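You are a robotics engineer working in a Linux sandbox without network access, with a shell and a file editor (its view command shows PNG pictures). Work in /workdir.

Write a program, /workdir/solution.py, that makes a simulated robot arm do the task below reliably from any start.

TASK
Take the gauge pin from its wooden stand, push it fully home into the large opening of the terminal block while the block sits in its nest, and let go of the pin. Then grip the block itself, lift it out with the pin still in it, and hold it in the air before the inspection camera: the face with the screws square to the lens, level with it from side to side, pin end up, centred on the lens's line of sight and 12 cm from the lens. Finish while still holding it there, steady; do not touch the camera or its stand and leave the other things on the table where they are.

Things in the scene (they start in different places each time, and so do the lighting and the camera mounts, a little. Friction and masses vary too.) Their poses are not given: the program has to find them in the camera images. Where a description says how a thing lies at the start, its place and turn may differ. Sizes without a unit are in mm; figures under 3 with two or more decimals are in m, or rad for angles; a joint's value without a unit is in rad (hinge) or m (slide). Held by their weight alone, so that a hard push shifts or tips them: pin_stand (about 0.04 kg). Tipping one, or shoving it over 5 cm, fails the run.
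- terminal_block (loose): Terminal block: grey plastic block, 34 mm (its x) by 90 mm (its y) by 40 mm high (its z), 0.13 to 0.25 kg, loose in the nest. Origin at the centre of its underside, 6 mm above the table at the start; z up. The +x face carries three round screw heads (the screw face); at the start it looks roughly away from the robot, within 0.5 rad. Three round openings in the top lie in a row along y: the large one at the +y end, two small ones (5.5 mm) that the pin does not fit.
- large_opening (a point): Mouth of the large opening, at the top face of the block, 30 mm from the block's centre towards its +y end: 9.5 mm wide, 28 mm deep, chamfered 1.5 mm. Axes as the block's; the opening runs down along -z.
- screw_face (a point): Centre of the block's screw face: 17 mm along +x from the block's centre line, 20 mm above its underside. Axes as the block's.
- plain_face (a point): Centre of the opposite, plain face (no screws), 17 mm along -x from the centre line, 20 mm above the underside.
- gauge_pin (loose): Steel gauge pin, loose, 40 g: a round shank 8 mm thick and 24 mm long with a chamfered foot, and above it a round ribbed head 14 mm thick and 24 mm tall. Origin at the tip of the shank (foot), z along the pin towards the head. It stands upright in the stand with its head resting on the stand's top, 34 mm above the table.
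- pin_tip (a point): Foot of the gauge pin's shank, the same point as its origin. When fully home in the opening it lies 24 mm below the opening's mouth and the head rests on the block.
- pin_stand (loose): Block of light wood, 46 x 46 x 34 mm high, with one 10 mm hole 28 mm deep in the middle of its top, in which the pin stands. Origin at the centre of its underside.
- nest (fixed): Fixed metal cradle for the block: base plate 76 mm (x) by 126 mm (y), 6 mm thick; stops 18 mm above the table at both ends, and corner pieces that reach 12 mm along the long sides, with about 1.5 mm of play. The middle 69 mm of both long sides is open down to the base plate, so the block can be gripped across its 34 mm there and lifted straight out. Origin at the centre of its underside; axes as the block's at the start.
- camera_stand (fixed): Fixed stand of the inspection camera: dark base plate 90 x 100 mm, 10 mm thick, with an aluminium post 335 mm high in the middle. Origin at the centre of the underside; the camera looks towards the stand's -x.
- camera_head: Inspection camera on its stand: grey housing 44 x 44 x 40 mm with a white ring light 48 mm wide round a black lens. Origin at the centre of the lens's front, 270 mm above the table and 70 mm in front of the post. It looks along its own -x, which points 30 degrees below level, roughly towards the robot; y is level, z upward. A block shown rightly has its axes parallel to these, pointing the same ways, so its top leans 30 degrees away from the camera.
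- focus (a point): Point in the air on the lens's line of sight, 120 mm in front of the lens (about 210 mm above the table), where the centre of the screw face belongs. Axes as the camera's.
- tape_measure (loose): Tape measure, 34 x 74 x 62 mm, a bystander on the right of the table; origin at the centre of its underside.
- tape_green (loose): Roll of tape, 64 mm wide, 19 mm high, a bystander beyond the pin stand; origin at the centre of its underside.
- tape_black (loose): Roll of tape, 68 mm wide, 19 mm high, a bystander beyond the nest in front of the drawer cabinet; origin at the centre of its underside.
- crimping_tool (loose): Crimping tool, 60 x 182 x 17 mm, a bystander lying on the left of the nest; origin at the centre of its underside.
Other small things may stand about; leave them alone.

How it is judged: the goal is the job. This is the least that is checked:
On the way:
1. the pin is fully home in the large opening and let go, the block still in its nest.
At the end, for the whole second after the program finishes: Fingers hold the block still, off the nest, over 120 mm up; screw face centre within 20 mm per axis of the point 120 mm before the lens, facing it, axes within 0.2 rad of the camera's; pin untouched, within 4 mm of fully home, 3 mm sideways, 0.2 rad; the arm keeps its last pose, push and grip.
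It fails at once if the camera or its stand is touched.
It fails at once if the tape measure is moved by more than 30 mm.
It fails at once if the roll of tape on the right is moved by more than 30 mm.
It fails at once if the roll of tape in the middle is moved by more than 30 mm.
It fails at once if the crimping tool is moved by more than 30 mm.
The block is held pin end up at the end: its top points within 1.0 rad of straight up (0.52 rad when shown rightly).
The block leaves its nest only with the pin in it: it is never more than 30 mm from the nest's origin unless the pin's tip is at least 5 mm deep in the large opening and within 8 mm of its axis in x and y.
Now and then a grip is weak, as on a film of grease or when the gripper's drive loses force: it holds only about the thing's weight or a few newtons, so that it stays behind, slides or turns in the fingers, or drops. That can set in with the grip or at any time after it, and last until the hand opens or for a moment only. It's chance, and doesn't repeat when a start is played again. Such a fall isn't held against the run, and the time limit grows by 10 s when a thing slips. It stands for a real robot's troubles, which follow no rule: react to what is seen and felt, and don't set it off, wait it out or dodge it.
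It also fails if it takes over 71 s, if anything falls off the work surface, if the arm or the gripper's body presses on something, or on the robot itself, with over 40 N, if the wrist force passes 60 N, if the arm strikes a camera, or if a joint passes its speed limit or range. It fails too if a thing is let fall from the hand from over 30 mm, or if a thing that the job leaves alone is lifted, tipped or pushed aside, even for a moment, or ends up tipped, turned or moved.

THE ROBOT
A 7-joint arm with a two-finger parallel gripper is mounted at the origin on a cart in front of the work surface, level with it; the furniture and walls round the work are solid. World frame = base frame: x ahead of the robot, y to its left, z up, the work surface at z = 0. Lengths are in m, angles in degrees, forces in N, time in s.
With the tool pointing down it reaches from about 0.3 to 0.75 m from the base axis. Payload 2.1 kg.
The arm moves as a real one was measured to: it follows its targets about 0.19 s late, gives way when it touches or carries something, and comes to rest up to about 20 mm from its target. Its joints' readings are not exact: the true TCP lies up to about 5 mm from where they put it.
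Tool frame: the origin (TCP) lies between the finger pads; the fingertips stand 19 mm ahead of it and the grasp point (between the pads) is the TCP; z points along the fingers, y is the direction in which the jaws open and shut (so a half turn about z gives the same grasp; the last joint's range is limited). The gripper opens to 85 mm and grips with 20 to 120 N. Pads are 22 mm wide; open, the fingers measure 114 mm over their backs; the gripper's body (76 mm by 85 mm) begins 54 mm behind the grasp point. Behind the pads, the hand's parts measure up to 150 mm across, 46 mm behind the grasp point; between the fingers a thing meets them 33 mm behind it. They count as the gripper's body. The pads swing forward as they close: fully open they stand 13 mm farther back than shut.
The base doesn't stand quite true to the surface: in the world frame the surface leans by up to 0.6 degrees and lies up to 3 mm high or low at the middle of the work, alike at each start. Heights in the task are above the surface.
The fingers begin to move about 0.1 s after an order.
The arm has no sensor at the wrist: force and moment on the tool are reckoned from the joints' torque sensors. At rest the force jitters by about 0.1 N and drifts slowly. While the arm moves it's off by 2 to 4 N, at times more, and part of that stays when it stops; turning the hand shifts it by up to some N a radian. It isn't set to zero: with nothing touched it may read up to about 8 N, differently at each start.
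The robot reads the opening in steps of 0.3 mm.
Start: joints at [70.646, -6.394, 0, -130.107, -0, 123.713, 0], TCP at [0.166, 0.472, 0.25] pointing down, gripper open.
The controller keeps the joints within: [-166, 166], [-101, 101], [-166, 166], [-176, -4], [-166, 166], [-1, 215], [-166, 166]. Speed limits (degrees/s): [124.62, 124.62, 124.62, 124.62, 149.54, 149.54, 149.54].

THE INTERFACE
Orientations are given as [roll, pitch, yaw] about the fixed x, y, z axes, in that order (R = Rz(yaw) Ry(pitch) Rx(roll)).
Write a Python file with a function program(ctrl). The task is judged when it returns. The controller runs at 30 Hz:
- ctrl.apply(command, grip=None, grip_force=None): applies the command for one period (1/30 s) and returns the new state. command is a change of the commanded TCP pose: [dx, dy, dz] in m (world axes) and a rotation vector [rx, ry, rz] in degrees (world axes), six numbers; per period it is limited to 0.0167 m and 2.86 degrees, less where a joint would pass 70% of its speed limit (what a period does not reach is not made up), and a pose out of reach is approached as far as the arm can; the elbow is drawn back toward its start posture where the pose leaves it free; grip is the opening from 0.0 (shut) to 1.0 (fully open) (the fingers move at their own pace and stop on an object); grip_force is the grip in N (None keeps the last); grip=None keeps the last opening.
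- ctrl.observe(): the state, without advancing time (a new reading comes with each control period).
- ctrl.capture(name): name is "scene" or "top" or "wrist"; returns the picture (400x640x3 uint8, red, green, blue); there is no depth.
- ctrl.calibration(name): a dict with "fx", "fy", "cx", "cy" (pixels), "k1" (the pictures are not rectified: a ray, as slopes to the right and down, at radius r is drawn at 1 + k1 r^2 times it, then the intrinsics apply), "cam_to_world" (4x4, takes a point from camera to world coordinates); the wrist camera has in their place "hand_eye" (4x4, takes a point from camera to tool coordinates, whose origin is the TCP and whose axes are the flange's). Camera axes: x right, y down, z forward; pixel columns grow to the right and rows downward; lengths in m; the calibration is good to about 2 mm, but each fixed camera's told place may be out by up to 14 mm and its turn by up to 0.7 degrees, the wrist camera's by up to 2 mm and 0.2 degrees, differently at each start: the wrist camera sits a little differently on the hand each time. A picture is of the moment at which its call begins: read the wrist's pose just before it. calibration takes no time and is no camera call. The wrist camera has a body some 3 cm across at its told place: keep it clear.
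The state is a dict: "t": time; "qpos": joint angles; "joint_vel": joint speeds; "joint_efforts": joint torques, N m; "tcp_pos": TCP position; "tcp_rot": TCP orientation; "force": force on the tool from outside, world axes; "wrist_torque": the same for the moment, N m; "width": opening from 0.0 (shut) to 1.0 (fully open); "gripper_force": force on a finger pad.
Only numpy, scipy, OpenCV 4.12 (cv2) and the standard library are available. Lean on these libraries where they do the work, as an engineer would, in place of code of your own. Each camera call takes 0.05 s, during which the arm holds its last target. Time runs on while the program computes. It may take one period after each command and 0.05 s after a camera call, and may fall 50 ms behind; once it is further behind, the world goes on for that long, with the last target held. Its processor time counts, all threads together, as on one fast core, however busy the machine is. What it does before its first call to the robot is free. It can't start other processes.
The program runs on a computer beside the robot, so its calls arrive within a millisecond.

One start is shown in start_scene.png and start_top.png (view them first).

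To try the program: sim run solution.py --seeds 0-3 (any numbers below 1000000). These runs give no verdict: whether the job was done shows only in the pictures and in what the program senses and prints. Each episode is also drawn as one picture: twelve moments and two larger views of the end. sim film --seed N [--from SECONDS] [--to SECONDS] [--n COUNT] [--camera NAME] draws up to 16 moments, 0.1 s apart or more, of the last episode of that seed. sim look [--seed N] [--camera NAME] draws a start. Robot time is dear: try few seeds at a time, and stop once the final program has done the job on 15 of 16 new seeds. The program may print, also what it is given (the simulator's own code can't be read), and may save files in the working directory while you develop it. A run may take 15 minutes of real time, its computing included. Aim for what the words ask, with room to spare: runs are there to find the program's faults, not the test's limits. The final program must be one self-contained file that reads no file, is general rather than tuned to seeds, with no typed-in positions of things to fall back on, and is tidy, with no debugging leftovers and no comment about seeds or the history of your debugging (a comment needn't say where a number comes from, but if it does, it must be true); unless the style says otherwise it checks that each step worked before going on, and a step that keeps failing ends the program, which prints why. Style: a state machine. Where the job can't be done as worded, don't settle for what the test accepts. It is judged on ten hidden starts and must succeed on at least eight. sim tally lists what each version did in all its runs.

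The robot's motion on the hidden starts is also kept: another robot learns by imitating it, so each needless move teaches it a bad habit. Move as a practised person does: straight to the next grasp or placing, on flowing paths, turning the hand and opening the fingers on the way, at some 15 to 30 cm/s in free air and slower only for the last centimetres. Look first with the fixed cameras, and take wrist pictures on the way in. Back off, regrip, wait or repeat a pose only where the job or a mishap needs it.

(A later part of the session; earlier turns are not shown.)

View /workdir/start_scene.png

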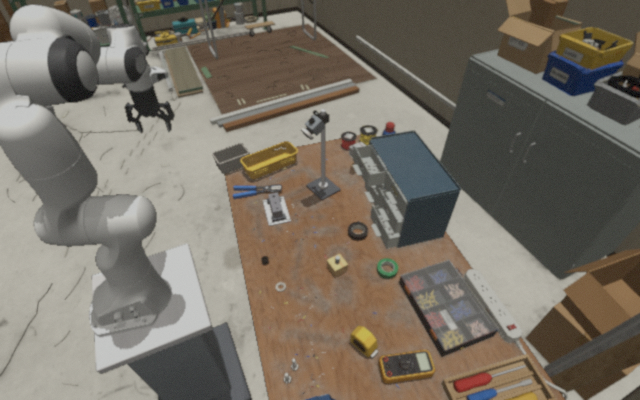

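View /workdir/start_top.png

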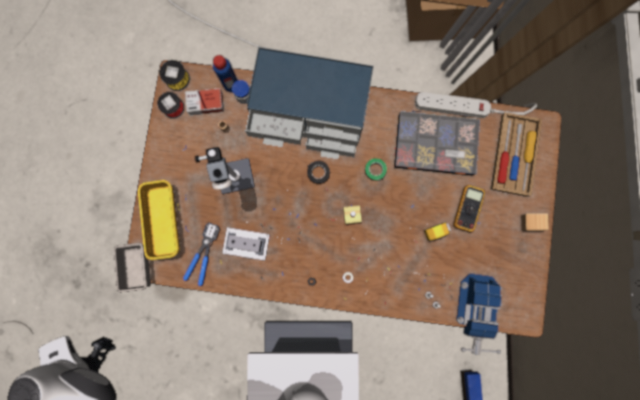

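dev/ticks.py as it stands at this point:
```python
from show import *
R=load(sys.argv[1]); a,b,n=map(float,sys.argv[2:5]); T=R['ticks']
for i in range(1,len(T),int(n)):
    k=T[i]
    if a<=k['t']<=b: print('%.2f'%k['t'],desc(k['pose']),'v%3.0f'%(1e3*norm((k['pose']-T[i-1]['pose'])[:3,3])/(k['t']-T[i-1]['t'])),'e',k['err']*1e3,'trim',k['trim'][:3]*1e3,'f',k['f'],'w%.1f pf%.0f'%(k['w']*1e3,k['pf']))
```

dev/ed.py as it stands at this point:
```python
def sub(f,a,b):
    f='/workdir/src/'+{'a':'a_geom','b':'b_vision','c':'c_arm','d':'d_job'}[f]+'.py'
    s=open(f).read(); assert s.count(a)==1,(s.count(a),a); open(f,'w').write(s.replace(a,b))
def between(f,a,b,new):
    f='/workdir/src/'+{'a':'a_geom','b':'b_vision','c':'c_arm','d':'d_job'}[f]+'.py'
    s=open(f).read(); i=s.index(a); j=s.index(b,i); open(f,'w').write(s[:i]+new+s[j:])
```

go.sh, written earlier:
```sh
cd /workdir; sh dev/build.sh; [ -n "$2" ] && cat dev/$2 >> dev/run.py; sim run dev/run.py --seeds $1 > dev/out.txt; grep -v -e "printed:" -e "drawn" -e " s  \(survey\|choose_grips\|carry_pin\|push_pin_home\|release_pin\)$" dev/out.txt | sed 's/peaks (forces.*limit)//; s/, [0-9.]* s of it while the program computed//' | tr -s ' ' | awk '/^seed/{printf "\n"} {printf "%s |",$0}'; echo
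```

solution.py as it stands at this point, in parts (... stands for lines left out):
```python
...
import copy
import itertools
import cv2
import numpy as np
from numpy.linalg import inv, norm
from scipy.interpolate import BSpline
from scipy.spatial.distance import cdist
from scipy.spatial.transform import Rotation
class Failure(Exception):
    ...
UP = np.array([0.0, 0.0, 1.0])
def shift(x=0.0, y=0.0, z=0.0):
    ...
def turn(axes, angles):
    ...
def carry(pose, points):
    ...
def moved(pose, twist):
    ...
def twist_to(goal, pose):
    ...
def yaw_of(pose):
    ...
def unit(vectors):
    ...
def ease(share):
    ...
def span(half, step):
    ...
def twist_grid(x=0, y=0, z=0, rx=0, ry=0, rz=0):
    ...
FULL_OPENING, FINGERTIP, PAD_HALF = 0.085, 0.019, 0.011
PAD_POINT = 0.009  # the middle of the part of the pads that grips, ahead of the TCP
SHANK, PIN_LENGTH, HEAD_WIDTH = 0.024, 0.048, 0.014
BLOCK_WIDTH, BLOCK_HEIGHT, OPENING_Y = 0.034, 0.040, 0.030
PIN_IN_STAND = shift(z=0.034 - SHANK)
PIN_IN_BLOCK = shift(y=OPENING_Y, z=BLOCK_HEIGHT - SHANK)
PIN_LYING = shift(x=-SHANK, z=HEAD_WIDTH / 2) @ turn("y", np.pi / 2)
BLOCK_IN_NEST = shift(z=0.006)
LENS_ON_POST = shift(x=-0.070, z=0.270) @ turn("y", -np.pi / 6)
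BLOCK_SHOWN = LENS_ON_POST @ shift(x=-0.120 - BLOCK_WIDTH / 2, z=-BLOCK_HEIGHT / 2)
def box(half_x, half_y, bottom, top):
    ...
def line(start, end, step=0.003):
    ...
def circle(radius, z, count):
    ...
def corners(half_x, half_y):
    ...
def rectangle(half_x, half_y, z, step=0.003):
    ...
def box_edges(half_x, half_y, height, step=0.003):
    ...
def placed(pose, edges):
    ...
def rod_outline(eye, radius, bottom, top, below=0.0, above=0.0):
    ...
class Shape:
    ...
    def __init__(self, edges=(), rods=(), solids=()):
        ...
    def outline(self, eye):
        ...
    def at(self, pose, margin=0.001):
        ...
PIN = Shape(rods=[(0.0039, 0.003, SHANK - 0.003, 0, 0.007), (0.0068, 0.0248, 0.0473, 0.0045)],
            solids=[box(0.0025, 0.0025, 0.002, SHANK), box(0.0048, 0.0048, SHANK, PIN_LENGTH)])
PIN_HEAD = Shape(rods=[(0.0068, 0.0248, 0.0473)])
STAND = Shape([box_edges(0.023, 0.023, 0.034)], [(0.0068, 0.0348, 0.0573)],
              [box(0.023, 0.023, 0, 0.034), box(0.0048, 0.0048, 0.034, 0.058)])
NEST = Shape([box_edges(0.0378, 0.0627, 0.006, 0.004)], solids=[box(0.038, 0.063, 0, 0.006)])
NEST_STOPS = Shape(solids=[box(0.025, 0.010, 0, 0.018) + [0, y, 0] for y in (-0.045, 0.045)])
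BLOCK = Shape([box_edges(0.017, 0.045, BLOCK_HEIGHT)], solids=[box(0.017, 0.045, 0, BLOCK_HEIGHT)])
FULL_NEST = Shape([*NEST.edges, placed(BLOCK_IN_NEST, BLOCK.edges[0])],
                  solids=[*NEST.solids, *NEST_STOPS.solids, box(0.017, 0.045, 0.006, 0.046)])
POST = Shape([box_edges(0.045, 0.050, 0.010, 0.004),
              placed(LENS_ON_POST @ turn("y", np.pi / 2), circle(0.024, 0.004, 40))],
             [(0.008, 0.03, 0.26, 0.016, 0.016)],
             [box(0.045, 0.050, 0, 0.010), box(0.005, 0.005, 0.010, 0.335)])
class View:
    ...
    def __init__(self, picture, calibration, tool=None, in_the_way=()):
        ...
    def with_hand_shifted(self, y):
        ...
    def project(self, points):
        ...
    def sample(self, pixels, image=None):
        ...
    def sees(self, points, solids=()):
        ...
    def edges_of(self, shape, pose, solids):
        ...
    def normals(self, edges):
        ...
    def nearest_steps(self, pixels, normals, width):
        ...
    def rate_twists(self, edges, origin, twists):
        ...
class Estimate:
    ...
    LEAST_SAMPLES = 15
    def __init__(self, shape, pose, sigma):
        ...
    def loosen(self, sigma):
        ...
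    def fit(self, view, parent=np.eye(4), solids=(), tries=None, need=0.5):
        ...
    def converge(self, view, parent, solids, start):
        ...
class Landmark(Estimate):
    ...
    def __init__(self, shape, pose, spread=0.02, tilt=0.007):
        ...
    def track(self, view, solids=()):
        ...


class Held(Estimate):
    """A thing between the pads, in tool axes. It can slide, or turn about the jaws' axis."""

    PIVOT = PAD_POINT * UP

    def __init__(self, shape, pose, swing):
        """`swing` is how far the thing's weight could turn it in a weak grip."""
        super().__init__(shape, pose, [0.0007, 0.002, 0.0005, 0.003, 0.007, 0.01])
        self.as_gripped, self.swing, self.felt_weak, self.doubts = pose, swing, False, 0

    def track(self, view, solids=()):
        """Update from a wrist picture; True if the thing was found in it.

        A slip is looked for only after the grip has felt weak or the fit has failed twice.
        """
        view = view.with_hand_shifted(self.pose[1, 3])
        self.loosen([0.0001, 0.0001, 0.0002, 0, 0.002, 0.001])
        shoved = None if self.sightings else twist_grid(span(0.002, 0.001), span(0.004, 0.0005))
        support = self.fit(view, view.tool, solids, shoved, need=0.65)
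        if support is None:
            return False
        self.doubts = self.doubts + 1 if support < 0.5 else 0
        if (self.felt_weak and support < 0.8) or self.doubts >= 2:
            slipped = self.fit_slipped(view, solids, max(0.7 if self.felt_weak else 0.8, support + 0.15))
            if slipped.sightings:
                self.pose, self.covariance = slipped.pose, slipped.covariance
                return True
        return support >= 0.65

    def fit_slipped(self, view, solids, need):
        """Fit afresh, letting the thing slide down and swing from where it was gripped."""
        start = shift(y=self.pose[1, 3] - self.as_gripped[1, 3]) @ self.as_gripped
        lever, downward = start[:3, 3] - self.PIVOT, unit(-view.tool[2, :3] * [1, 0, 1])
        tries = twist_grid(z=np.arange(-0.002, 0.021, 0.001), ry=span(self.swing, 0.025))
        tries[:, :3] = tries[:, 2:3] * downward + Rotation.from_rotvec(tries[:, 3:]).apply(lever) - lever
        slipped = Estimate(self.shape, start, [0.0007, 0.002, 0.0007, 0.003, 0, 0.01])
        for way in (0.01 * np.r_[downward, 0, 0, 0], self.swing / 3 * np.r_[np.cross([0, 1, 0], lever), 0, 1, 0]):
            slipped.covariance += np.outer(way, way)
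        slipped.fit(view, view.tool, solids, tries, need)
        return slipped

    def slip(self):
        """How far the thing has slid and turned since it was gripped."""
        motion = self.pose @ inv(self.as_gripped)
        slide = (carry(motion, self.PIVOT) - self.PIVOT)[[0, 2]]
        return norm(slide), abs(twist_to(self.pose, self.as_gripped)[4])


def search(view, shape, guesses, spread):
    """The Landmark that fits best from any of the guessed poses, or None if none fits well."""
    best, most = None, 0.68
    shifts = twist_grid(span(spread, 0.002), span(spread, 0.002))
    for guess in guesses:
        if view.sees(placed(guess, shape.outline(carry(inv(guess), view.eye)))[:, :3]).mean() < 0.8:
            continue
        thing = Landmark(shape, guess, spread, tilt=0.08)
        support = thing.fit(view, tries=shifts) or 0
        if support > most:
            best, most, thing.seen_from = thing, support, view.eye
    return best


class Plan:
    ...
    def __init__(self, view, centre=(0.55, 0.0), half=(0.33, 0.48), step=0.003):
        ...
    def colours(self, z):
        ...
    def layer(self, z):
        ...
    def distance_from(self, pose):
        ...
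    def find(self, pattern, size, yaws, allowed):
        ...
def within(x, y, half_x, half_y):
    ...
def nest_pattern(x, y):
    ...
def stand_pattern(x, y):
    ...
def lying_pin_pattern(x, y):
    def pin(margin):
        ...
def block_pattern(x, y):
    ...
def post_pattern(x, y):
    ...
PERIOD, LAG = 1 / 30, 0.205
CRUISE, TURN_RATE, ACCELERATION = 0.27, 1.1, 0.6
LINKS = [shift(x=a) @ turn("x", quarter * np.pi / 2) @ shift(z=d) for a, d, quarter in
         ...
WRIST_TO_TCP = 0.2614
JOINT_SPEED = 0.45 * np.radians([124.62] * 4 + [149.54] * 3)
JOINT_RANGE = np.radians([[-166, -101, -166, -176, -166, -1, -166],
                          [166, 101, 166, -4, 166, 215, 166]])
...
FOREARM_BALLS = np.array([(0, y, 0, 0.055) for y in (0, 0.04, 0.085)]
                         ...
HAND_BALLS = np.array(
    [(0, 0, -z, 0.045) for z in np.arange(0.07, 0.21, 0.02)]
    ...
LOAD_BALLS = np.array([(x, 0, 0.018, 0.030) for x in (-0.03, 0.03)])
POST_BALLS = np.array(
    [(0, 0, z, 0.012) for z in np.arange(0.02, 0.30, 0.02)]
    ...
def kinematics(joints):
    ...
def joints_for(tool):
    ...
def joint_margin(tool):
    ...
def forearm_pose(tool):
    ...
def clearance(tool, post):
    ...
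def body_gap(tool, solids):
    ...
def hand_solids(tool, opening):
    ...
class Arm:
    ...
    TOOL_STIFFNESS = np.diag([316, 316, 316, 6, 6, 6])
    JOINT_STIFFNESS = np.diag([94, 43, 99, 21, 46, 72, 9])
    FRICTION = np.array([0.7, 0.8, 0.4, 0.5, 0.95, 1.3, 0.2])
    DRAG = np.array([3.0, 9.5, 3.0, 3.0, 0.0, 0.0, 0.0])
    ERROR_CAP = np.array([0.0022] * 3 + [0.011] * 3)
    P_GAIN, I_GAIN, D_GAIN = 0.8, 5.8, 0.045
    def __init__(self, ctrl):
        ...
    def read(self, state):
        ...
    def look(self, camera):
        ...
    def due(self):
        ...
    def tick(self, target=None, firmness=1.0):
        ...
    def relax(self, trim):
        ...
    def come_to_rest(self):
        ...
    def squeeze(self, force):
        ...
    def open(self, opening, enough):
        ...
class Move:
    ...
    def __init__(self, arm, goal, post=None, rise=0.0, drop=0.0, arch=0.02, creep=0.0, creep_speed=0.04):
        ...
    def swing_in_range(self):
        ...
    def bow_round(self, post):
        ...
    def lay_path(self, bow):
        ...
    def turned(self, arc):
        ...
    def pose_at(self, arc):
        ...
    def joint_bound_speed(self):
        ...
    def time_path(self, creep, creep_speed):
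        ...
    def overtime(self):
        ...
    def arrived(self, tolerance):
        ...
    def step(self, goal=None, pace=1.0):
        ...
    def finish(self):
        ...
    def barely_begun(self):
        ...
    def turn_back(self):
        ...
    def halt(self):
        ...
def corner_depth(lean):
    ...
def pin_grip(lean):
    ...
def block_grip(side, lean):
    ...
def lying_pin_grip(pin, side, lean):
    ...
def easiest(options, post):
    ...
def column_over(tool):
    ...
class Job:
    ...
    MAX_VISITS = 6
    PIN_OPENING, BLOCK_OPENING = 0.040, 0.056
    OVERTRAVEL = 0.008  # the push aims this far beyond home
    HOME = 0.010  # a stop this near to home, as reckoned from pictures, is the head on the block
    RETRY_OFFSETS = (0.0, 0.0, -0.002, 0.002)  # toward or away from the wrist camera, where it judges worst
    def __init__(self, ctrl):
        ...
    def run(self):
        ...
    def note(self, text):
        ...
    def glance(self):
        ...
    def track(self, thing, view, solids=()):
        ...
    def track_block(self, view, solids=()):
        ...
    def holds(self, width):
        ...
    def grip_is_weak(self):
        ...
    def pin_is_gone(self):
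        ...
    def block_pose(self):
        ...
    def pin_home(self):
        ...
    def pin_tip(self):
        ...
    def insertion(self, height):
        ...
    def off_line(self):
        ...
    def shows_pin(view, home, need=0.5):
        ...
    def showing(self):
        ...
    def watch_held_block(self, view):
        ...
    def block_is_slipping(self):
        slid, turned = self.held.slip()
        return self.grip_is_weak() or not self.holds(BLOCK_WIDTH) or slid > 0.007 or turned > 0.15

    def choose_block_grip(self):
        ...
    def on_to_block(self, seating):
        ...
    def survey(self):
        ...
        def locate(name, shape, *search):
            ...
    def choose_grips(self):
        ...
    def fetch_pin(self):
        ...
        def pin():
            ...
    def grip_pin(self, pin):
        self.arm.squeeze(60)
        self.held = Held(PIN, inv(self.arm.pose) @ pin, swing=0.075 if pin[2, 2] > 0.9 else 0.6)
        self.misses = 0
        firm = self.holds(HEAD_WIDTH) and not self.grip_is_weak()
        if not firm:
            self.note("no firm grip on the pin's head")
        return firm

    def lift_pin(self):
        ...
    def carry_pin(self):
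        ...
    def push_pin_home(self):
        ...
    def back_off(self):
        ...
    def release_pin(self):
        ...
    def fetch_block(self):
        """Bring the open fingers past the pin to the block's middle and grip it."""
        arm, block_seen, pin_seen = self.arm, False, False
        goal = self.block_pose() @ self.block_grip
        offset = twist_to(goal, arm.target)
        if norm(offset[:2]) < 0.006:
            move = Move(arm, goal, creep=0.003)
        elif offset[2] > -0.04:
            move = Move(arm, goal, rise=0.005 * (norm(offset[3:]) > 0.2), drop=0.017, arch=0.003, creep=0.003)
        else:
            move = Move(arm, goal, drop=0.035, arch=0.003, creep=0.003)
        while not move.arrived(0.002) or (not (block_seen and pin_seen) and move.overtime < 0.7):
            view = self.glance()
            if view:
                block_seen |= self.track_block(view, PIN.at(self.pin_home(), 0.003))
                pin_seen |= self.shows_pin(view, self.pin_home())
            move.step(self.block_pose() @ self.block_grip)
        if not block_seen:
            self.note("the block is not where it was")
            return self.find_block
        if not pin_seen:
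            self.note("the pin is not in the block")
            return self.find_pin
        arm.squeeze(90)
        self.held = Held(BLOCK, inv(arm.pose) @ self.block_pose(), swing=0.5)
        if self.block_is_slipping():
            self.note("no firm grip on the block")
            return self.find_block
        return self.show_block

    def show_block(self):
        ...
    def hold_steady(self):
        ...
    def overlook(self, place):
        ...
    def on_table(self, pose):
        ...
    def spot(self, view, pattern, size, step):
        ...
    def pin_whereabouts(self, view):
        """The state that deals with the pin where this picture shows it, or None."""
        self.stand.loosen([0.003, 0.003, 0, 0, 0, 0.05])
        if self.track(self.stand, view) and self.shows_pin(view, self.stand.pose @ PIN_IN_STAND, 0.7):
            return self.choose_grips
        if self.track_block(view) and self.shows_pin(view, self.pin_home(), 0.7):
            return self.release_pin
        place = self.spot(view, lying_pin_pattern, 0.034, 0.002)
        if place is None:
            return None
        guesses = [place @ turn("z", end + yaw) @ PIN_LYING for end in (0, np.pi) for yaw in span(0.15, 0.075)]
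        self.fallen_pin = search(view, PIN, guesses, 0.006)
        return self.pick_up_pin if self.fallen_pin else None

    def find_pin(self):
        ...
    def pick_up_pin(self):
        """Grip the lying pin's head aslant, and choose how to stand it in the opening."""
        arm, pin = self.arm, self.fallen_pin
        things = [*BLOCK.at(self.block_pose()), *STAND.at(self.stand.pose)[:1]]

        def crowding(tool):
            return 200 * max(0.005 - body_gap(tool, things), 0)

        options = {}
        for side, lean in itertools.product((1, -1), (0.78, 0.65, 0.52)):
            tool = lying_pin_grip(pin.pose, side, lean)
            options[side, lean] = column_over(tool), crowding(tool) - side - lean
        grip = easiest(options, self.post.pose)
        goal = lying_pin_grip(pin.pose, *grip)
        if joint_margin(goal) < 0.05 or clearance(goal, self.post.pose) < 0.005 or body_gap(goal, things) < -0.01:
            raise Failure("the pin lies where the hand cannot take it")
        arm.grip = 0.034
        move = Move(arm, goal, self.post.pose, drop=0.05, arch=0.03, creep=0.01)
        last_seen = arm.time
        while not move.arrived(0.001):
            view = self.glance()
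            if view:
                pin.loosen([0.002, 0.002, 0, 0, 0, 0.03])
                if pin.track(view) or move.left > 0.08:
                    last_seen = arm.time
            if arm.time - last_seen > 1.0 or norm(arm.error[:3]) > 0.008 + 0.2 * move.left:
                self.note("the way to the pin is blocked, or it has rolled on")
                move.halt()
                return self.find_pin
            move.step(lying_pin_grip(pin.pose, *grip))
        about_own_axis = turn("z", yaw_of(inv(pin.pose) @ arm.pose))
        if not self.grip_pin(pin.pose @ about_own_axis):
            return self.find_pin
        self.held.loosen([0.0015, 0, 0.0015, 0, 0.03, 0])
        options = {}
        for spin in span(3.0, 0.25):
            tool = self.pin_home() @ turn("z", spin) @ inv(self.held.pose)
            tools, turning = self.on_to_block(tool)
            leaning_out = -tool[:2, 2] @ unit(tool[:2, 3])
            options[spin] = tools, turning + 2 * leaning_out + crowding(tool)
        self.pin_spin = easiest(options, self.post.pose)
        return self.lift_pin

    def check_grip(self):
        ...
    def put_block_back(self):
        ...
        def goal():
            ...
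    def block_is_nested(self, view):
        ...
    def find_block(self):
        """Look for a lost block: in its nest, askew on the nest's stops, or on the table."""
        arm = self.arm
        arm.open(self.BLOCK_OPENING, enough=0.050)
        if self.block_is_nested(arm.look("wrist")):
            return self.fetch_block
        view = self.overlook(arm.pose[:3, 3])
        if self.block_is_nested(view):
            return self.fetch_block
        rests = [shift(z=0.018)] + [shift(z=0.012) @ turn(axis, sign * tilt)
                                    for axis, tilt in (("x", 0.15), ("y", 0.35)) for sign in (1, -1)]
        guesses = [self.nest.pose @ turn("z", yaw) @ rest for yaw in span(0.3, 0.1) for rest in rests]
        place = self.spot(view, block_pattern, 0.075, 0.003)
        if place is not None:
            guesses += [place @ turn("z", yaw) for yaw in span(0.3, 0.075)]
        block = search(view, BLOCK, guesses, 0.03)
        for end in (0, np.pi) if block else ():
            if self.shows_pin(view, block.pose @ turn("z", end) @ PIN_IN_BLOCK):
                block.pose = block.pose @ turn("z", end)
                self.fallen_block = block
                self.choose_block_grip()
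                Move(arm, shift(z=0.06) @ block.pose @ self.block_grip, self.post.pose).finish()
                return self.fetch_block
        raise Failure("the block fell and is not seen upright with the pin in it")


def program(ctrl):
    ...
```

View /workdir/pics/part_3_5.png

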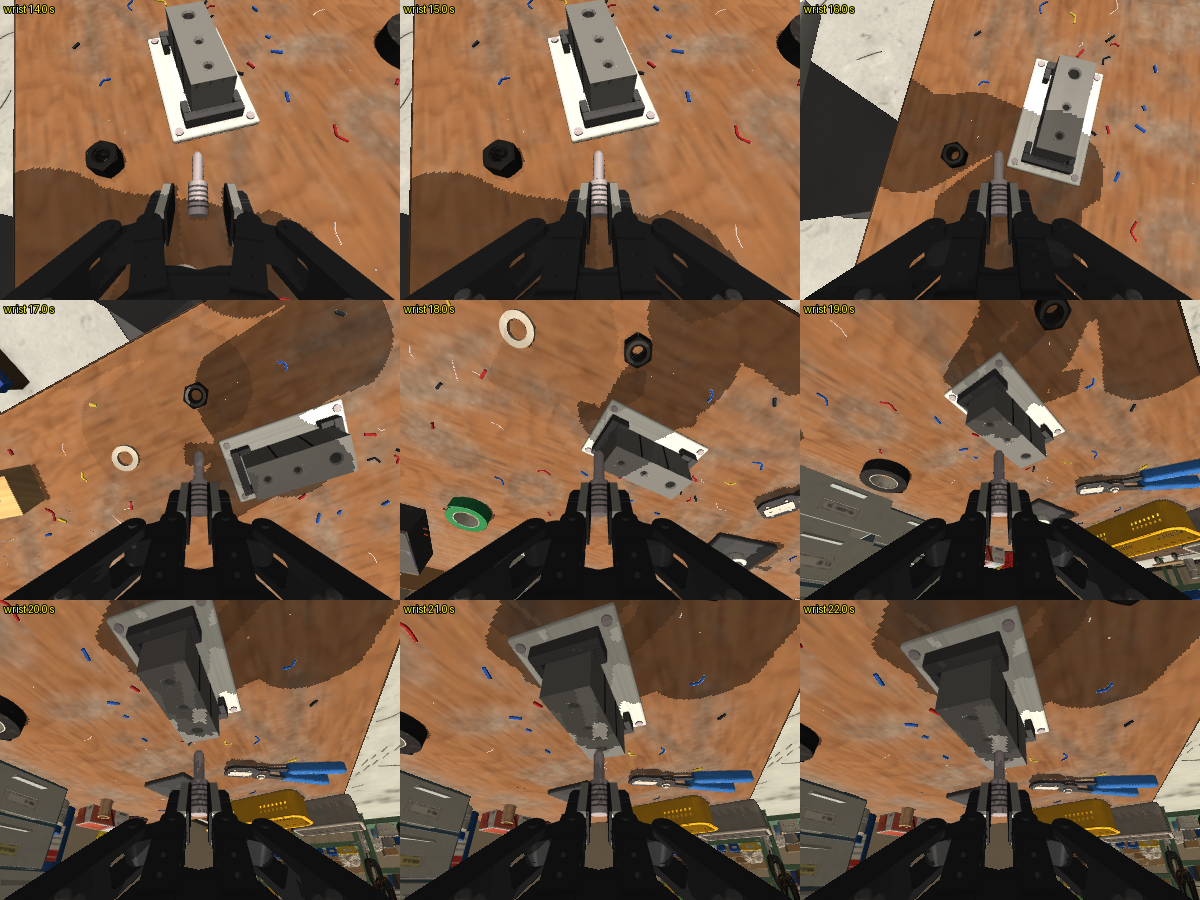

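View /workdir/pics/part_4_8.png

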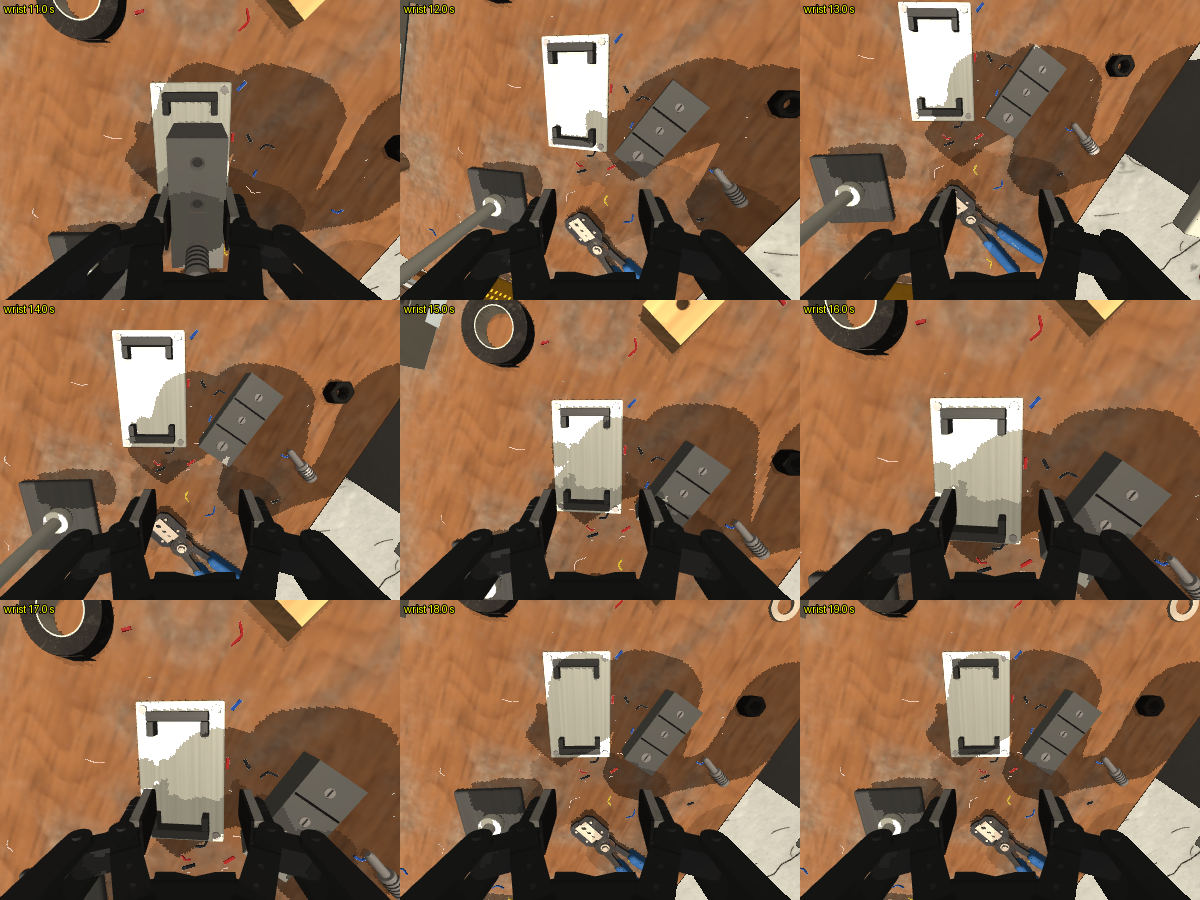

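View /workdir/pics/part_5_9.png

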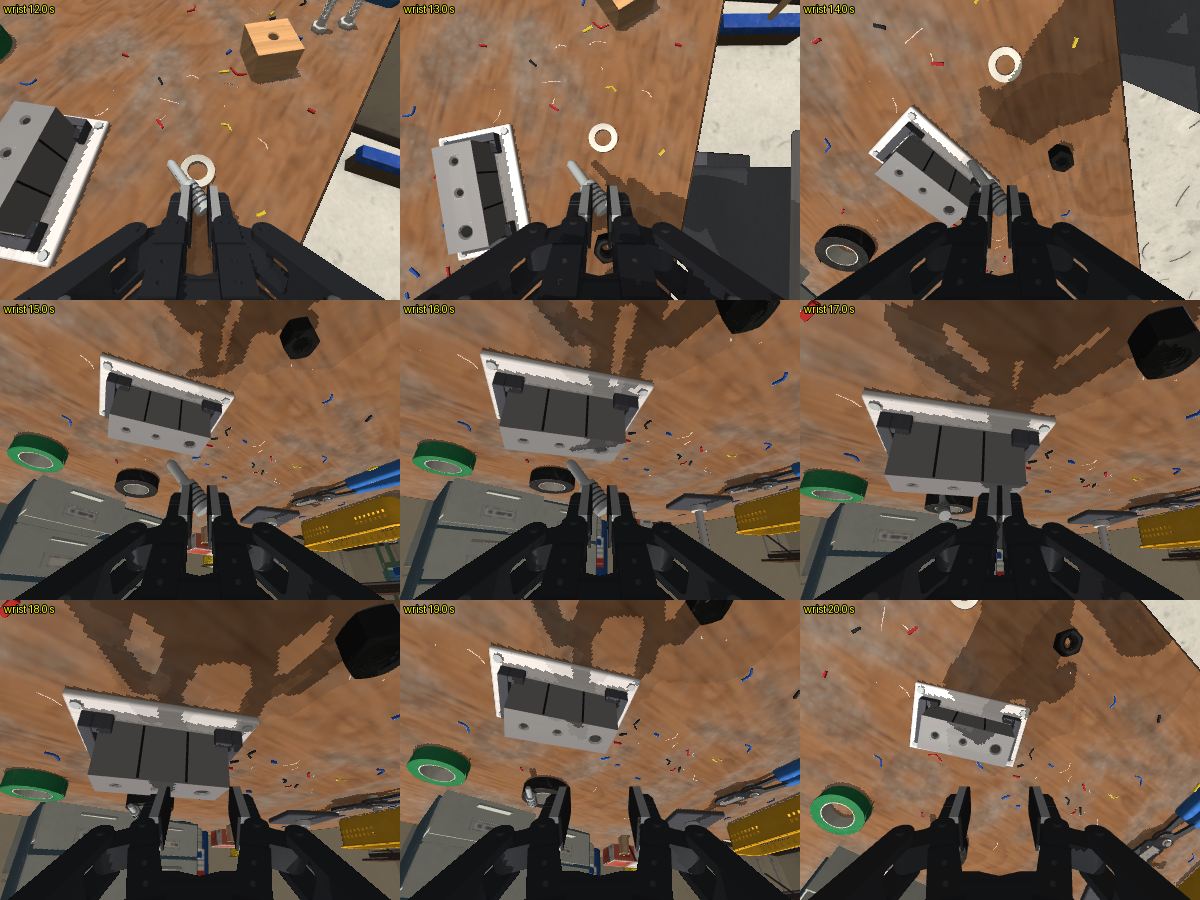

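```bash
cd /workdir/dev && python3 show.py 411121 | awk '$2>12.5 && $2<23.5'; python3 ticks.py 411121 20 22.2 3; python3 show.py 409814 | awk '$2>11.3 && $2<15' | grep -v "BLOCK  0.[0-5]" | head -30; python3 show.py 413797 | awk '$2>7 && $2<13' | grep PIN
```

```text
34 12.60 PIN    0.64 ok T [419.2 -53.9   9.6 135.2  88.4  19.4] [0.4 0.4 1.3]
35 12.92 PIN    0.59 ok T [419.1 -53.2   8.9 138.8  88.3  22.3] [0.4 0.4 1.3]
36 13.23 PIN    0.62 ok T [419.2 -52.2   7.6 143.9  88.2  27.7] [0.3 0.4 1.1]
37 13.55 PIN    0.56 ok T [419.4 -51.7   6.6 142.4  87.8  25.9] [0.3 0.3 1. ]
38 13.87 PIN    0.58 ok T [419.4 -51.4   6.2 144.5  87.7  28.2] [0.3 0.3 0.8]
39 14.18 PIN    0.59 ok T [419.4 -51.3   5.7 145.8  87.5  29.5] [0.3 0.3 0.8]
40 15.37 PIN    0.70 ok T [ -24.4    0.8   43.6 -179.9  -47.3   -0.1] [0.6 0.2 1.5]
40 15.37 FULL_NEST 0.95 ok T [454.9  20.2  -3.7  -0.5  -0.3 -11.4] [0.1 0.3 0.3]
41 15.68 PIN    0.41 --   [ -24.4    0.8   43.6 -179.9  -47.3   -0.1] [0.6 0.2 1.5]
41 15.68 FULL_NEST 0.90 ok T [455.6  19.2  -3.7  -0.5  -0.2 -11.4] [0.1 0.2 0.4]
42 16.00 PIN    0.41 --   [ -24.4    0.8   43.6 -179.9  -47.3   -0.1] [0.6 0.2 1.5]
42 16.00 PIN    0.70 -- T [ -23.9    0.8   43.4 -179.9  -47.3   -0. ] [ 8.5  2.  10. ]
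42 16.00 FULL_NEST 0.94 ok T [457.2  19.   -3.9  -0.4  -0.2 -11.3] [0.1 0.1 0.4]
43 16.32 PIN    0.41 --   [ -24.4    0.8   43.6 -179.9  -47.3   -0.1] [0.6 0.3 1.5]
43 16.32 PIN    0.74 -- T [ -23.9    0.8   43.4 -179.9  -47.3   -0. ] [ 7.8  2.  10.5]
43 16.32 FULL_NEST 0.93 ok T [458.4  18.6  -3.7  -0.3  -0.3 -11.2] [0.1 0.1 0.3]
43 16.32 BLOCK  0.87 ok T [-0.   0.1  6.   0.  -0.   0.1] [0.1 0.2 0. ]
44 16.63 PIN    0.44 --   [ -24.4    0.8   43.6 -179.9  -47.3   -0.1] [0.6 0.3 1.6]
44 16.63 PIN    0.80 ok T [ -16.5    0.1   67.7 -179.9  -42.5   -0. ] [0.7 0.2 1.3]
44 16.63 FULL_NEST 0.95 ok T [459.6  19.2  -3.1  -0.4  -0.4 -11.2] [0.1 0.1 0.3]
44 16.63 BLOCK  0.94 ok T [-0.   0.1  6.  -0.  -0.  -0. ] [0.1 0.1 0. ]
45 16.95 PIN    0.74 ok   [ -16.5    0.1   67.8 -179.9  -42.4   -0. ] [0.5 0.2 0.9]
45 16.95 FULL_NEST 0.83 ok T [459.9  19.7  -1.9  -0.4  -0.4 -11.3] [0.2 0.1 0.3]
46 17.27 PIN    0.67 ok   [ -16.4    0.    67.8 -179.9  -41.9   -0.1] [0.4 0.2 0.8]
46 17.27 FULL_NEST 0.80 ok T [460.   20.4  -1.5  -0.4  -0.4 -11.3] [0.2 0.1 0.3]
47 17.58 PIN    0.60 --   [ -16.4    0.    67.8 -179.9  -41.9   -0.1] [0.4 0.2 0.8]
47 17.58 FULL_NEST 0.73 ok T [459.9  21.4  -1.   -0.4  -0.5 -11.3] [0.2 0.1 0.3]
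48 17.90 PIN    0.67 ok   [ -16.4    0.1   67.9 -179.9  -41.8   -0. ] [0.4 0.2 0.7]
48 17.90 FULL_NEST 0.67 ok T [460.1  21.7  -0.3  -0.3  -0.5 -11.3] [0.3 0.2 0.4]
49 18.22 PIN    0.55 --   [ -16.4    0.1   67.9 -179.9  -41.8   -0. ] [0.4 0.2 0.7]
49 18.22 FULL_NEST 0.61 ok T [460.6  21.4  -0.2  -0.3  -0.6 -11.3] [0.3 0.2 0.4]
50 18.53 PIN    0.55 --   [ -16.4    0.1   67.9 -179.9  -41.8   -0. ] [0.4 0.2 0.8]
50 18.53 FULL_NEST 0.63 ok T [460.6  21.1   0.1  -0.3  -0.6 -11.3] [0.3 0.2 0.4]
51 18.85 PIN    0.76 ok   [ -16.5    0.1   67.9 -179.9  -41.7   -0.1] [0.3 0.2 0.7]
51 18.85 FULL_NEST 0.69 ok T [460.6  20.6   0.4  -0.3  -0.6 -11.4] [0.3 0.2 0.4]
52 19.17 PIN    0.71 ok   [ -16.6    0.1   67.9 -179.9  -41.7   -0. ] [0.3 0.2 0.6]
52 19.17 FULL_NEST 0.67 ok T [460.5  19.9   0.5  -0.4  -0.7 -11.5] [0.3 0.3 0.4]
53 19.48 PIN    0.71 ok   [ -16.7    0.1   67.8 -179.9  -41.5   -0.1] [0.3 0.2 0.6]
53 19.48 FULL_NEST 0.76 ok T [461.5  20.5  -0.5  -0.3  -0.7 -11.5] [0.2 0.3 0.3]
54 19.80 PIN    0.73 ok   [ -16.8    0.1   67.7 -179.9  -41.6   -0.1] [0.3 0.2 0.6]
54 19.80 FULL_NEST 0.91 ok T [461.6  20.6  -0.9  -0.3  -0.7 -11.5] [0.1 0.2 0.3]
54 19.80 BLOCK  0.95 ok T [ 0.  -0.1  6.   0.  -0.  -0. ] [0.1 0.2 0. ]
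55 22.72 PIN    0.73 ok   [ -16.8    0.1   67.6 -179.9  -41.5   -0.1] [0.3 0.2 0.6]
55 22.72 FULL_NEST 0.92 ok T [461.2  20.7  -1.   -0.3  -0.7 -11.5] [0.1 0.2 0.2]
55 22.72 BLOCK  0.98 ok T [ 0.1 -0.1  6.   0.  -0.   0. ] [0.1 0.2 0. ]
20.02 [450.6  27.  125.  178.5 -40.4  61.4] v 42 e [ 0.6 -4.9 -0.2 17.  -6.4 -8.5] trim [11.6 11.  -8.9] f [ 0.3 -6.4  0.4] w10.8 pf59
20.12 [450.6  22.9 120.  178.4 -40.4  61.2] v 75 e [-0.7 -1.9 -0.3 20.5 -1.7 -2.9] trim [11.4 10.1 -9.1] f [ 0.1 -5.7  0.2] w10.8 pf59
20.22 [449.   19.7 114.6 178.9 -40.8  60.6] v 54 e [ 1.1  2.   0.4 13.5 -5.2  0.2] trim [11.7 10.5 -9. ] f [-0.4 -6.1 -0.2] w10.8 pf59
20.32 [449.4  19.9 111.4 178.9 -41.4  60.4] v 31 e [ 1.4  3.1 -0.   4.2 -3.4  5.2] trim [12.5 11.8 -8.8] f [-0.9 -6.8 -0. ] w10.8 pf59
20.42 [450.1  22.9 109.4 178.8 -41.6  60.7] v 37 e [ 0.5  0.6 -0.6  0.   1.7  4. ] trim [12.9 12.7 -9.1] f [-1.  -7.  -0.5] w10.8 pf59
20.52 [450.6  25.6 108.7 178.9 -41.6  60.9] v 23 e [ 0.1 -2.4 -0.5 -0.6  1.6 -0.7] trim [13.  11.9 -9.4] f [-0.1 -6.6 -0.8] w10.8 pf59
20.62 [451.7  25.5 109.1 178.8 -41.7  61. ] v 17 e [-0.8 -3.5 -0.9 -1.5  2.6 -2.3] trim [12.8 10.5 -9.8] f [-0.4 -7.3 -0.6] w10.8 pf59
20.72 [452.5  23.9 109.  178.6 -41.7  60.9] v 16 e [-1.9 -2.  -1.1 -0.8  4.4 -0.3] trim [ 11.9   9.2 -10.4] f [-0.4 -7.3 -0.2] w10.8 pf59
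20.82 [452.4  23.  108.6 178.6 -41.6  60.9] v 11 e [-2.  -0.9 -0.7  0.5  4.6  1.1] trim [ 10.7   8.5 -11. ] f [-0.3 -6.9 -0.3] w10.8 pf59
20.92 [452.1  22.1 108.  178.6 -41.5  60.9] v 11 e [-1.8  0.  -0.2  2.7  3.9  1.8] trim [  9.6   8.4 -11.2] f [-0.4 -6.7  0.1] w10.8 pf59
21.02 [451.8  21.4 107.5 178.6 -41.4  60.8] v  9 e [-1.5  0.9  0.4  4.5  3.   2.8] trim [  8.7   8.7 -11.1] f [-0.4 -7.   0.5] w10.8 pf59
21.12 [450.9  21.6 106.9 178.8 -41.4  60.8] v 12 e [-0.7  1.   0.9  4.2  0.9  1.8] trim [  8.1   9.3 -10.6] f [ 0.2 -7.1  0.1] w10.8 pf59
21.22 [450.2  21.8 106.5 179.  -41.4  60.7] v  6 e [ 0.1  0.6  1.4  2.7 -1.5 -0. ] trim [ 8.   9.7 -9.9] f [ 0.7 -7.5  0.4] w10.8 pf59
21.32 [450.   21.6 106.3 179.1 -41.5  60.6] v  3 e [ 0.4  0.7  1.7  1.3 -2.   0.6] trim [ 8.2 10.1 -9.1] f [ 0.9 -7.5  0.3] w10.8 pf59
21.42 [449.8  21.4 106.  179.1 -41.6  60.5] v  4 e [ 0.6  1.   1.1 -0.6 -2.2  2.1] trim [ 8.4 10.5 -8.5] f [ 0.7 -7.1  0.6] w10.8 pf59
21.52 [449.3  21.5 105.1 179.2 -41.6  60.5] v 19 e [ 0.9  1.1 -0.7 -2.1 -2.   2.3] trim [ 8.7 10.9 -8.5] f [ 1.4 -7.4  1. ] w10.8 pf59
21.62 [448.1  21.9 101.7 179.4 -41.6  60.5] v 42 e [ 2.1  0.6 -1.5 -3.  -4.5 -1. ] trim [ 9.4 11.3 -9.1] f [ 0.9 -7.6  1.2] w10.8 pf59
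21.72 [448.4  22.1  97.3 179.4 -41.5  60.6] v 43 e [ 2.4  0.4 -0.7 -2.7 -5.5 -2.3] trim [10.4 11.5 -9.6] f [ 0.6 -7.3  0.3] w10.8 pf59
21.82 [449.7  23.1  94.1 179.2 -41.7  60.6] v 32 e [ 1.4 -0.1 -0.2 -2.8 -3.5 -1.3] trim [11.2 11.6 -9.7] f [-2.3 -7.9  8.4] w10.8 pf60
21.92 [452.8  24.5  94.1 179.  -42.1  60.8] v 28 e [-1.5 -1.8 -3.2 -7.6  2.5 -1.1] trim [ 11.   10.9 -10.6] f [-1.6 -6.8  7.3] w10.8 pf60
22.02 [454.9  25.1  93.7 178.8 -42.4  60.8] v 19 e [ -3.8  -2.5  -6.1 -11.2   7.6  -0.3] trim [  9.7   9.7 -12.1] f [-2.8 -7.6 14.2] w10.8 pf61
22.12 [456.3  25.6  93.7 178.6 -42.7  60.9] v 18 e [-0.9 -0.3  0.2 -1.9  2.7  0.6] trim [10.8 11.5 -9.6] f [-1.8 -8.   9.3] w10.8 pf60
29 11.80 FULL_NEST 0.46 ok T [552.3  36.   -0.   -0.5  -0.1  17.5] [0.2 0.1 0.5]
29 11.80 PIN_HEAD 0.32 -- T [0. 0. 0. 0. 0. 0.] [1.  1.  0.2]
30 12.75 FULL_NEST 0.51 ok T [555.1  31.4   0.   -0.5  -0.2  17.5] [0.2 0.2 0.6]
30 12.75 PIN_HEAD 0.24 -- T [0. 0. 0. 0. 0. 0.] [1.  1.  0.2]
30 12.75 BLOCK  0.74 ok T [530.8  34.6  16.   -0.3  -6.1  17.5] [0.7 2.3 1. ]
30 12.75 BLOCK  0.71 ok T [529.5  40.1  12.8   8.3  -6.1  17.5] [0.8 1.9 2.3]
30 12.75 BLOCK  0.77 ok T [531.9  30.   19.1  -8.8  -6.1  17.5] [0.2 0.9 1.3]
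30 12.75 BLOCK  0.66 ok T [569.7  43.2  11.4  -0.4 -20.7  17.6] [0.8 2.1 1.1]
30 12.75 BLOCK  0.70 ok T [455.4  32.5  -3.6  -0.    3.6 -16.8] [0.7 2.1 1. ]
30 12.75 BLOCK  0.70 ok T [457.   28.2  -1.4  -6.5   0.  -16.4] [0.2 0.4 1. ]
30 12.75 PIN_HEAD 0.52 ok T [ 0.2 -0.2 -0.   0.  -0.   0. ] [0.2 0.3 0.2]
31 14.79 PIN_HEAD 0.20 -- T [0. 0. 0. 0. 0. 0.] [1.  1.  0.2]
19 7.46 PIN_HEAD 0.65 ok T [ 1.7 -0.   0.   0.   0.  -0. ] [0.3 0.5 0.2]
19 7.46 PIN    0.57 ok T [ 381.6 -139.7    5.6 -177.    89.3  -70.7] [1.2 0.6 3. ]
19 7.46 PIN    0.74 ok T [ 388.8 -133.1    6.4  -11.2   85.3  104.4] [1.1 0.6 2.8]
19 7.46 PIN    0.81 ok T [ 389.3 -132.8    6.8   -5.3   87.3  112.1] [1.1 0.6 2.9]
19 7.46 PIN    0.83 ok T [ 389.4 -132.4    7.1   -2.4   88.8  116. ] [1.1 0.6 3. ]
19 7.46 PIN    0.79 ok T [ 389.7 -132.3    7.7  -40.5   89.8   78.7] [1.1 0.6 3. ]
19 7.46 PIN    0.65 ok T [369.6 -92.6   3.4 174.4  86.7 102.9] [0.9 0.5 2.1]
19 7.46 PIN    0.51 ok T [367.  -86.3   8.9 179.   87.5 110.9] [1.2 0.8 2.5]
19 7.46 PIN    0.54 ok T [366.4 -87.8   2.7   3.1  84.5 -63.7] [1.2 0.9 2.5]
19 7.46 PIN    0.51 ok T [ 363.8  -88.8   10.1 -174.8   87.6  122.3] [1.2 0.7 2.3]
19 7.46 PIN    0.49 -- T [363.7 -89.4   6.1  56.8  90.    0. ] [6. 6. 4.]
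20 7.77 PIN    0.52 -- T [ 389.4 -132.4    7.1   -2.4   88.8  116. ] [2.3 2.2 3. ]
21 7.85 PIN    0.49 -- T [ 389.4 -132.4    7.1   -2.4   88.8  116. ] [3.1 2.9 3. ]
22 8.17 PIN    0.46 -- T [ 389.4 -132.4    7.1   -2.4   88.8  116. ] [3.7 3.6 3. ]
23 8.48 PIN    0.52 -- T [ 389.4 -132.4    7.1   -2.4   88.8  116. ] [4.6 4.5 3.3]
24 8.80 PIN    0.64 ok T [ 374.7 -139.7    5.7   -3.4   88.2  117.9] [0.8 0.5 3.5]
25 9.12 PIN    0.66 ok T [ 372.8 -137.7    7.7   -2.3   88.7  119.2] [0.5 0.4 2.1]
26 9.43 PIN    0.57 ok T [ 371.7 -136.4    7.8    2.4   88.2  122.7] [0.4 0.4 1.9]
27 9.75 PIN    0.56 ok T [ 370.7 -136.1    7.5    3.    88.   123.9] [0.4 0.4 1.5]
28 10.07 PIN    0.54 ok T [ 370.5 -135.1    7.1    3.3   87.7  124.6] [0.4 0.4 1.4]
29 10.38 PIN    0.58 ok T [ 370.9 -134.4    7.     2.6   87.9  120.8] [0.4 0.4 1.2]
30 10.70 PIN    0.50 ok T [ 370.9 -134.7    5.7    2.6   88.1  120.4] [0.4 0.4 1.1]
31 11.02 PIN    0.50 ok T [ 370.6 -134.3    6.     6.8   88.2  123.2] [0.4 0.4 0.9]
32 12.13 PIN    0.29 -- T [ -20.    -0.7   45.6 -178.6  -43.3   -1.6] [1.7 2.  1.6]
33 12.45 PIN    0.55 -- T [ -20.    -0.7   45.6 -178.6  -43.3   -1.6] [1.7 2.  1.6]
34 12.77 PIN    0.38 -- T [ -20.    -0.7   45.6 -178.6  -43.3   -1.6] [1.7 2.  1.6]
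<sys>:0: UserWarning: Gimbal lock detected. Setting third angle to zero since it is not possible to uniquely determine all angles.
<sys>:0: UserWarning: Gimbal lock detected. Setting third angle to zero since it is not possible to uniquely determine all angles.
```

```bash
cd /workdir/dev && python3 - <<'E'
from ed import *
sub('b','''    def __init__(self, shape, pose, swing):
        """`swing` is how far the thing's weight could turn it in a weak grip."""
        super().__init__(shape, pose, [0.0007, 0.002, 0.0005, 0.003, 0.007, 0.01])
        self.as_gripped, self.swing, self.felt_weak, self.doubts = pose, swing, False, 0
''','''    def __init__(self, shape, pose, slide, swing):
        """`slide` and `swing` are how far it could slip and turn in a weak grip and still be held."""
        super().__init__(shape, pose, [0.0007, 0.002, 0.0005, 0.003, 0.007, 0.01])
        self.as_gripped, self.slide, self.swing = pose, slide, swing
        self.felt_weak, self.doubts = False, 0
''')
sub('b','            if slipped.sightings:\n','            if slipped.sightings and self.slip_to(slipped.pose)[0] < self.slide + 0.002:\n')
sub('b','np.arange(-0.002, 0.021, 0.001)','np.arange(-0.003, self.slide, 0.001)')
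sub('b','''    def slip(self):
        """How far the thing has slid and turned since it was gripped."""
        motion = self.pose @ inv(self.as_gripped)
        slide = (carry(motion, self.PIVOT) - self.PIVOT)[[0, 2]]
        return norm(slide), abs(twist_to(self.pose, self.as_gripped)[4])
''','''    def slip_to(self, pose):
        """The slide and the turn that lead from the pose as gripped to this one."""
        slide = (carry(pose @ inv(self.as_gripped), self.PIVOT) - self.PIVOT)[[0, 2]]
        return norm(slide), abs(twist_to(pose, self.as_gripped)[4])
''')
sub('d','self.held.slip()','self.held.slip_to(self.held.pose)')
sub('d','@ pin, swing=0.075','@ pin, slide=0.010, swing=0.075')
sub('d','self.block_pose(), swing=0.5)','self.block_pose(), slide=0.021, swing=0.5)')
sub('b','''def search(view, shape, guesses, spread):
    """The Landmark that fits best from any of the guessed poses, or None if none fits well."""
    best, most = None, 0.68
''','''def search(view, shape, guesses, spread, need):
    """The Landmark that fits best from any of the guessed poses, or None if none fits well."""
    best, most = None, need
''')
sub('d','search(view, PIN, guesses, 0.006)','search(view, PIN, guesses, 0.006, need=0.68)')
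sub('d','search(view, BLOCK, guesses, 0.03)','search(view, BLOCK, guesses, 0.03, need=0.8)')
sub('d','block.pose @ turn("z", end) @ PIN_IN_BLOCK):','block.pose @ turn("z", end) @ PIN_IN_BLOCK, 0.6):')
sub('d','''        self.held.loosen([0.0015, 0, 0.0015, 0, 0.03, 0])
''','''        self.held.loosen([0.0015, 0, 0.0015, 0, 0.03, 0])
        self.held.track(arm.look("wrist"))
        if self.held.doubts:
            self.note("the pin sits askew in the fingers")
            return self.find_pin
''')
E
echo "{440414:('show_block',.5,.3,40),423694:('show_block',.42,.3,40),434052:('carry_pin',.85,.3,19),411121:('carry_pin',.3,.3,19),409814:('show_block',.56,.3,40),413797:('carry_pin',.6,.3,19)}" > plan.txt
sh go.sh 4,5,9,0,2,8 inj.py
```

```text

seed 4: ran (9.66 s) | : {'wrist_N': 2.08, 'joint_speed': 0.42} | key 434052 | grip yaw 1.57 lean -0.00 | pin spin 1.57 lean 0.00 | INJECT ('carry_pin', 0.85, 0.3, 19) | 7.4 s the pin slipped from the fingers | 7.7 s find_pin | 8.1 s pick_up_pin | gap 107 vend 33.8 | Stopped: the pin lies where the hand cannot take it |
seed 5: ran (26.36 s) | : {'wrist_N': 26.59, 'joint_speed': 0.61} | key 411121 | grip yaw 1.57 lean -0.00 | pin spin 1.57 lean 0.00 | INJECT ('carry_pin', 0.3, 0.3, 19) | 6.5 s the pin slipped from the fingers | 6.7 s find_pin | 8.2 s pick_up_pin | 15.6 s the grip on the pin gave way | 15.9 s find_pin | 16.2 s fetch_block | 22.5 s no firm grip on the block | 22.5 s find_block | gap 95 vend 14.9 | Stopped: the block fell and is not seen upright with the pin in it |
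seed 9: ran (31.62 s) | : {'wrist_N': 9.93, 'joint_speed': 0.67} | key 413797 | grip yaw 1.57 lean -0.00 | pin spin 1.57 lean 0.00 | INJECT ('carry_pin', 0.6, 0.3, 19) | 6.9 s the pin slipped from the fingers | 7.2 s find_pin | 8.7 s pick_up_pin | entry [0.4 0.6] home [ 2. -0.1 0.1] | 21.3 s fetch_block | 25.7 s show_block | 30.2 s done: block within 2.0 mm and 0.018 rad  | gap 69 vend 1.6 |
seed 0: ran (18.92 s) | : {'wrist_N': 7.11, 'joint_speed': 0.4} | key 440414 | grip yaw 1.57 lean -0.00 | pin spin 1.57 lean 0.00 | entry [0.1 0.3] home [ 0.3 -0.1 0.5] | 9.4 s fetch_block | 10.9 s show_block | INJECT ('show_block', 0.5, 0.3, 40) | 11.7 s the grip on the block gave way | 11.9 s check_grip | 11.9 s put_block_back | 12.3 s find_block | 12.8 s fetch_block | 14.7 s show_block | gap 74 vend 1.1 | Stopped: holding the pose, but the wrist camera cannot confirm the block |
seed 2: ran (17.28 s) | : {'wrist_N': 6.36, 'joint_speed': 0.59} | key 423694 | grip yaw 1.57 lean -0.00 | pin spin 1.57 lean 0.00 | entry [-0.5 -0.5] home [-0.2 -0.4 1.9] | 8.2 s fetch_block | 9.7 s show_block | INJECT ('show_block', 0.42, 0.3, 40) | 10.3 s the grip on the block gave way | 10.6 s check_grip | 10.6 s find_block | 10.9 s fetch_block | 12.8 s show_block | 15.9 s done: block within 1.9 mm and 0.005 rad  | gap 71 vend 1.3 |
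seed 8: ran (21.37 s) | : {'wrist_N': 6.16, 'joint_speed': 0.56} | key 409814 | grip yaw 1.57 lean -0.00 | pin spin 1.57 lean -0.15 | entry [ 0. -0.7] home [0.6 0.6 1.2] | 8.6 s fetch_block | 10.1 s show_block | INJECT ('show_block', 0.56, 0.3, 40) | 10.8 s the grip on the block gave way | 11.1 s check_grip | 11.1 s find_block | 14.4 s fetch_block | 16.0 s show_block | 18.3 s the grip on the block gave way | 18.6 s check_grip | 18.6 s show_block | 19.9 s done: block within 1.2 mm and 0.005 rad  | gap 41 vend 1.2 |6 run |
```

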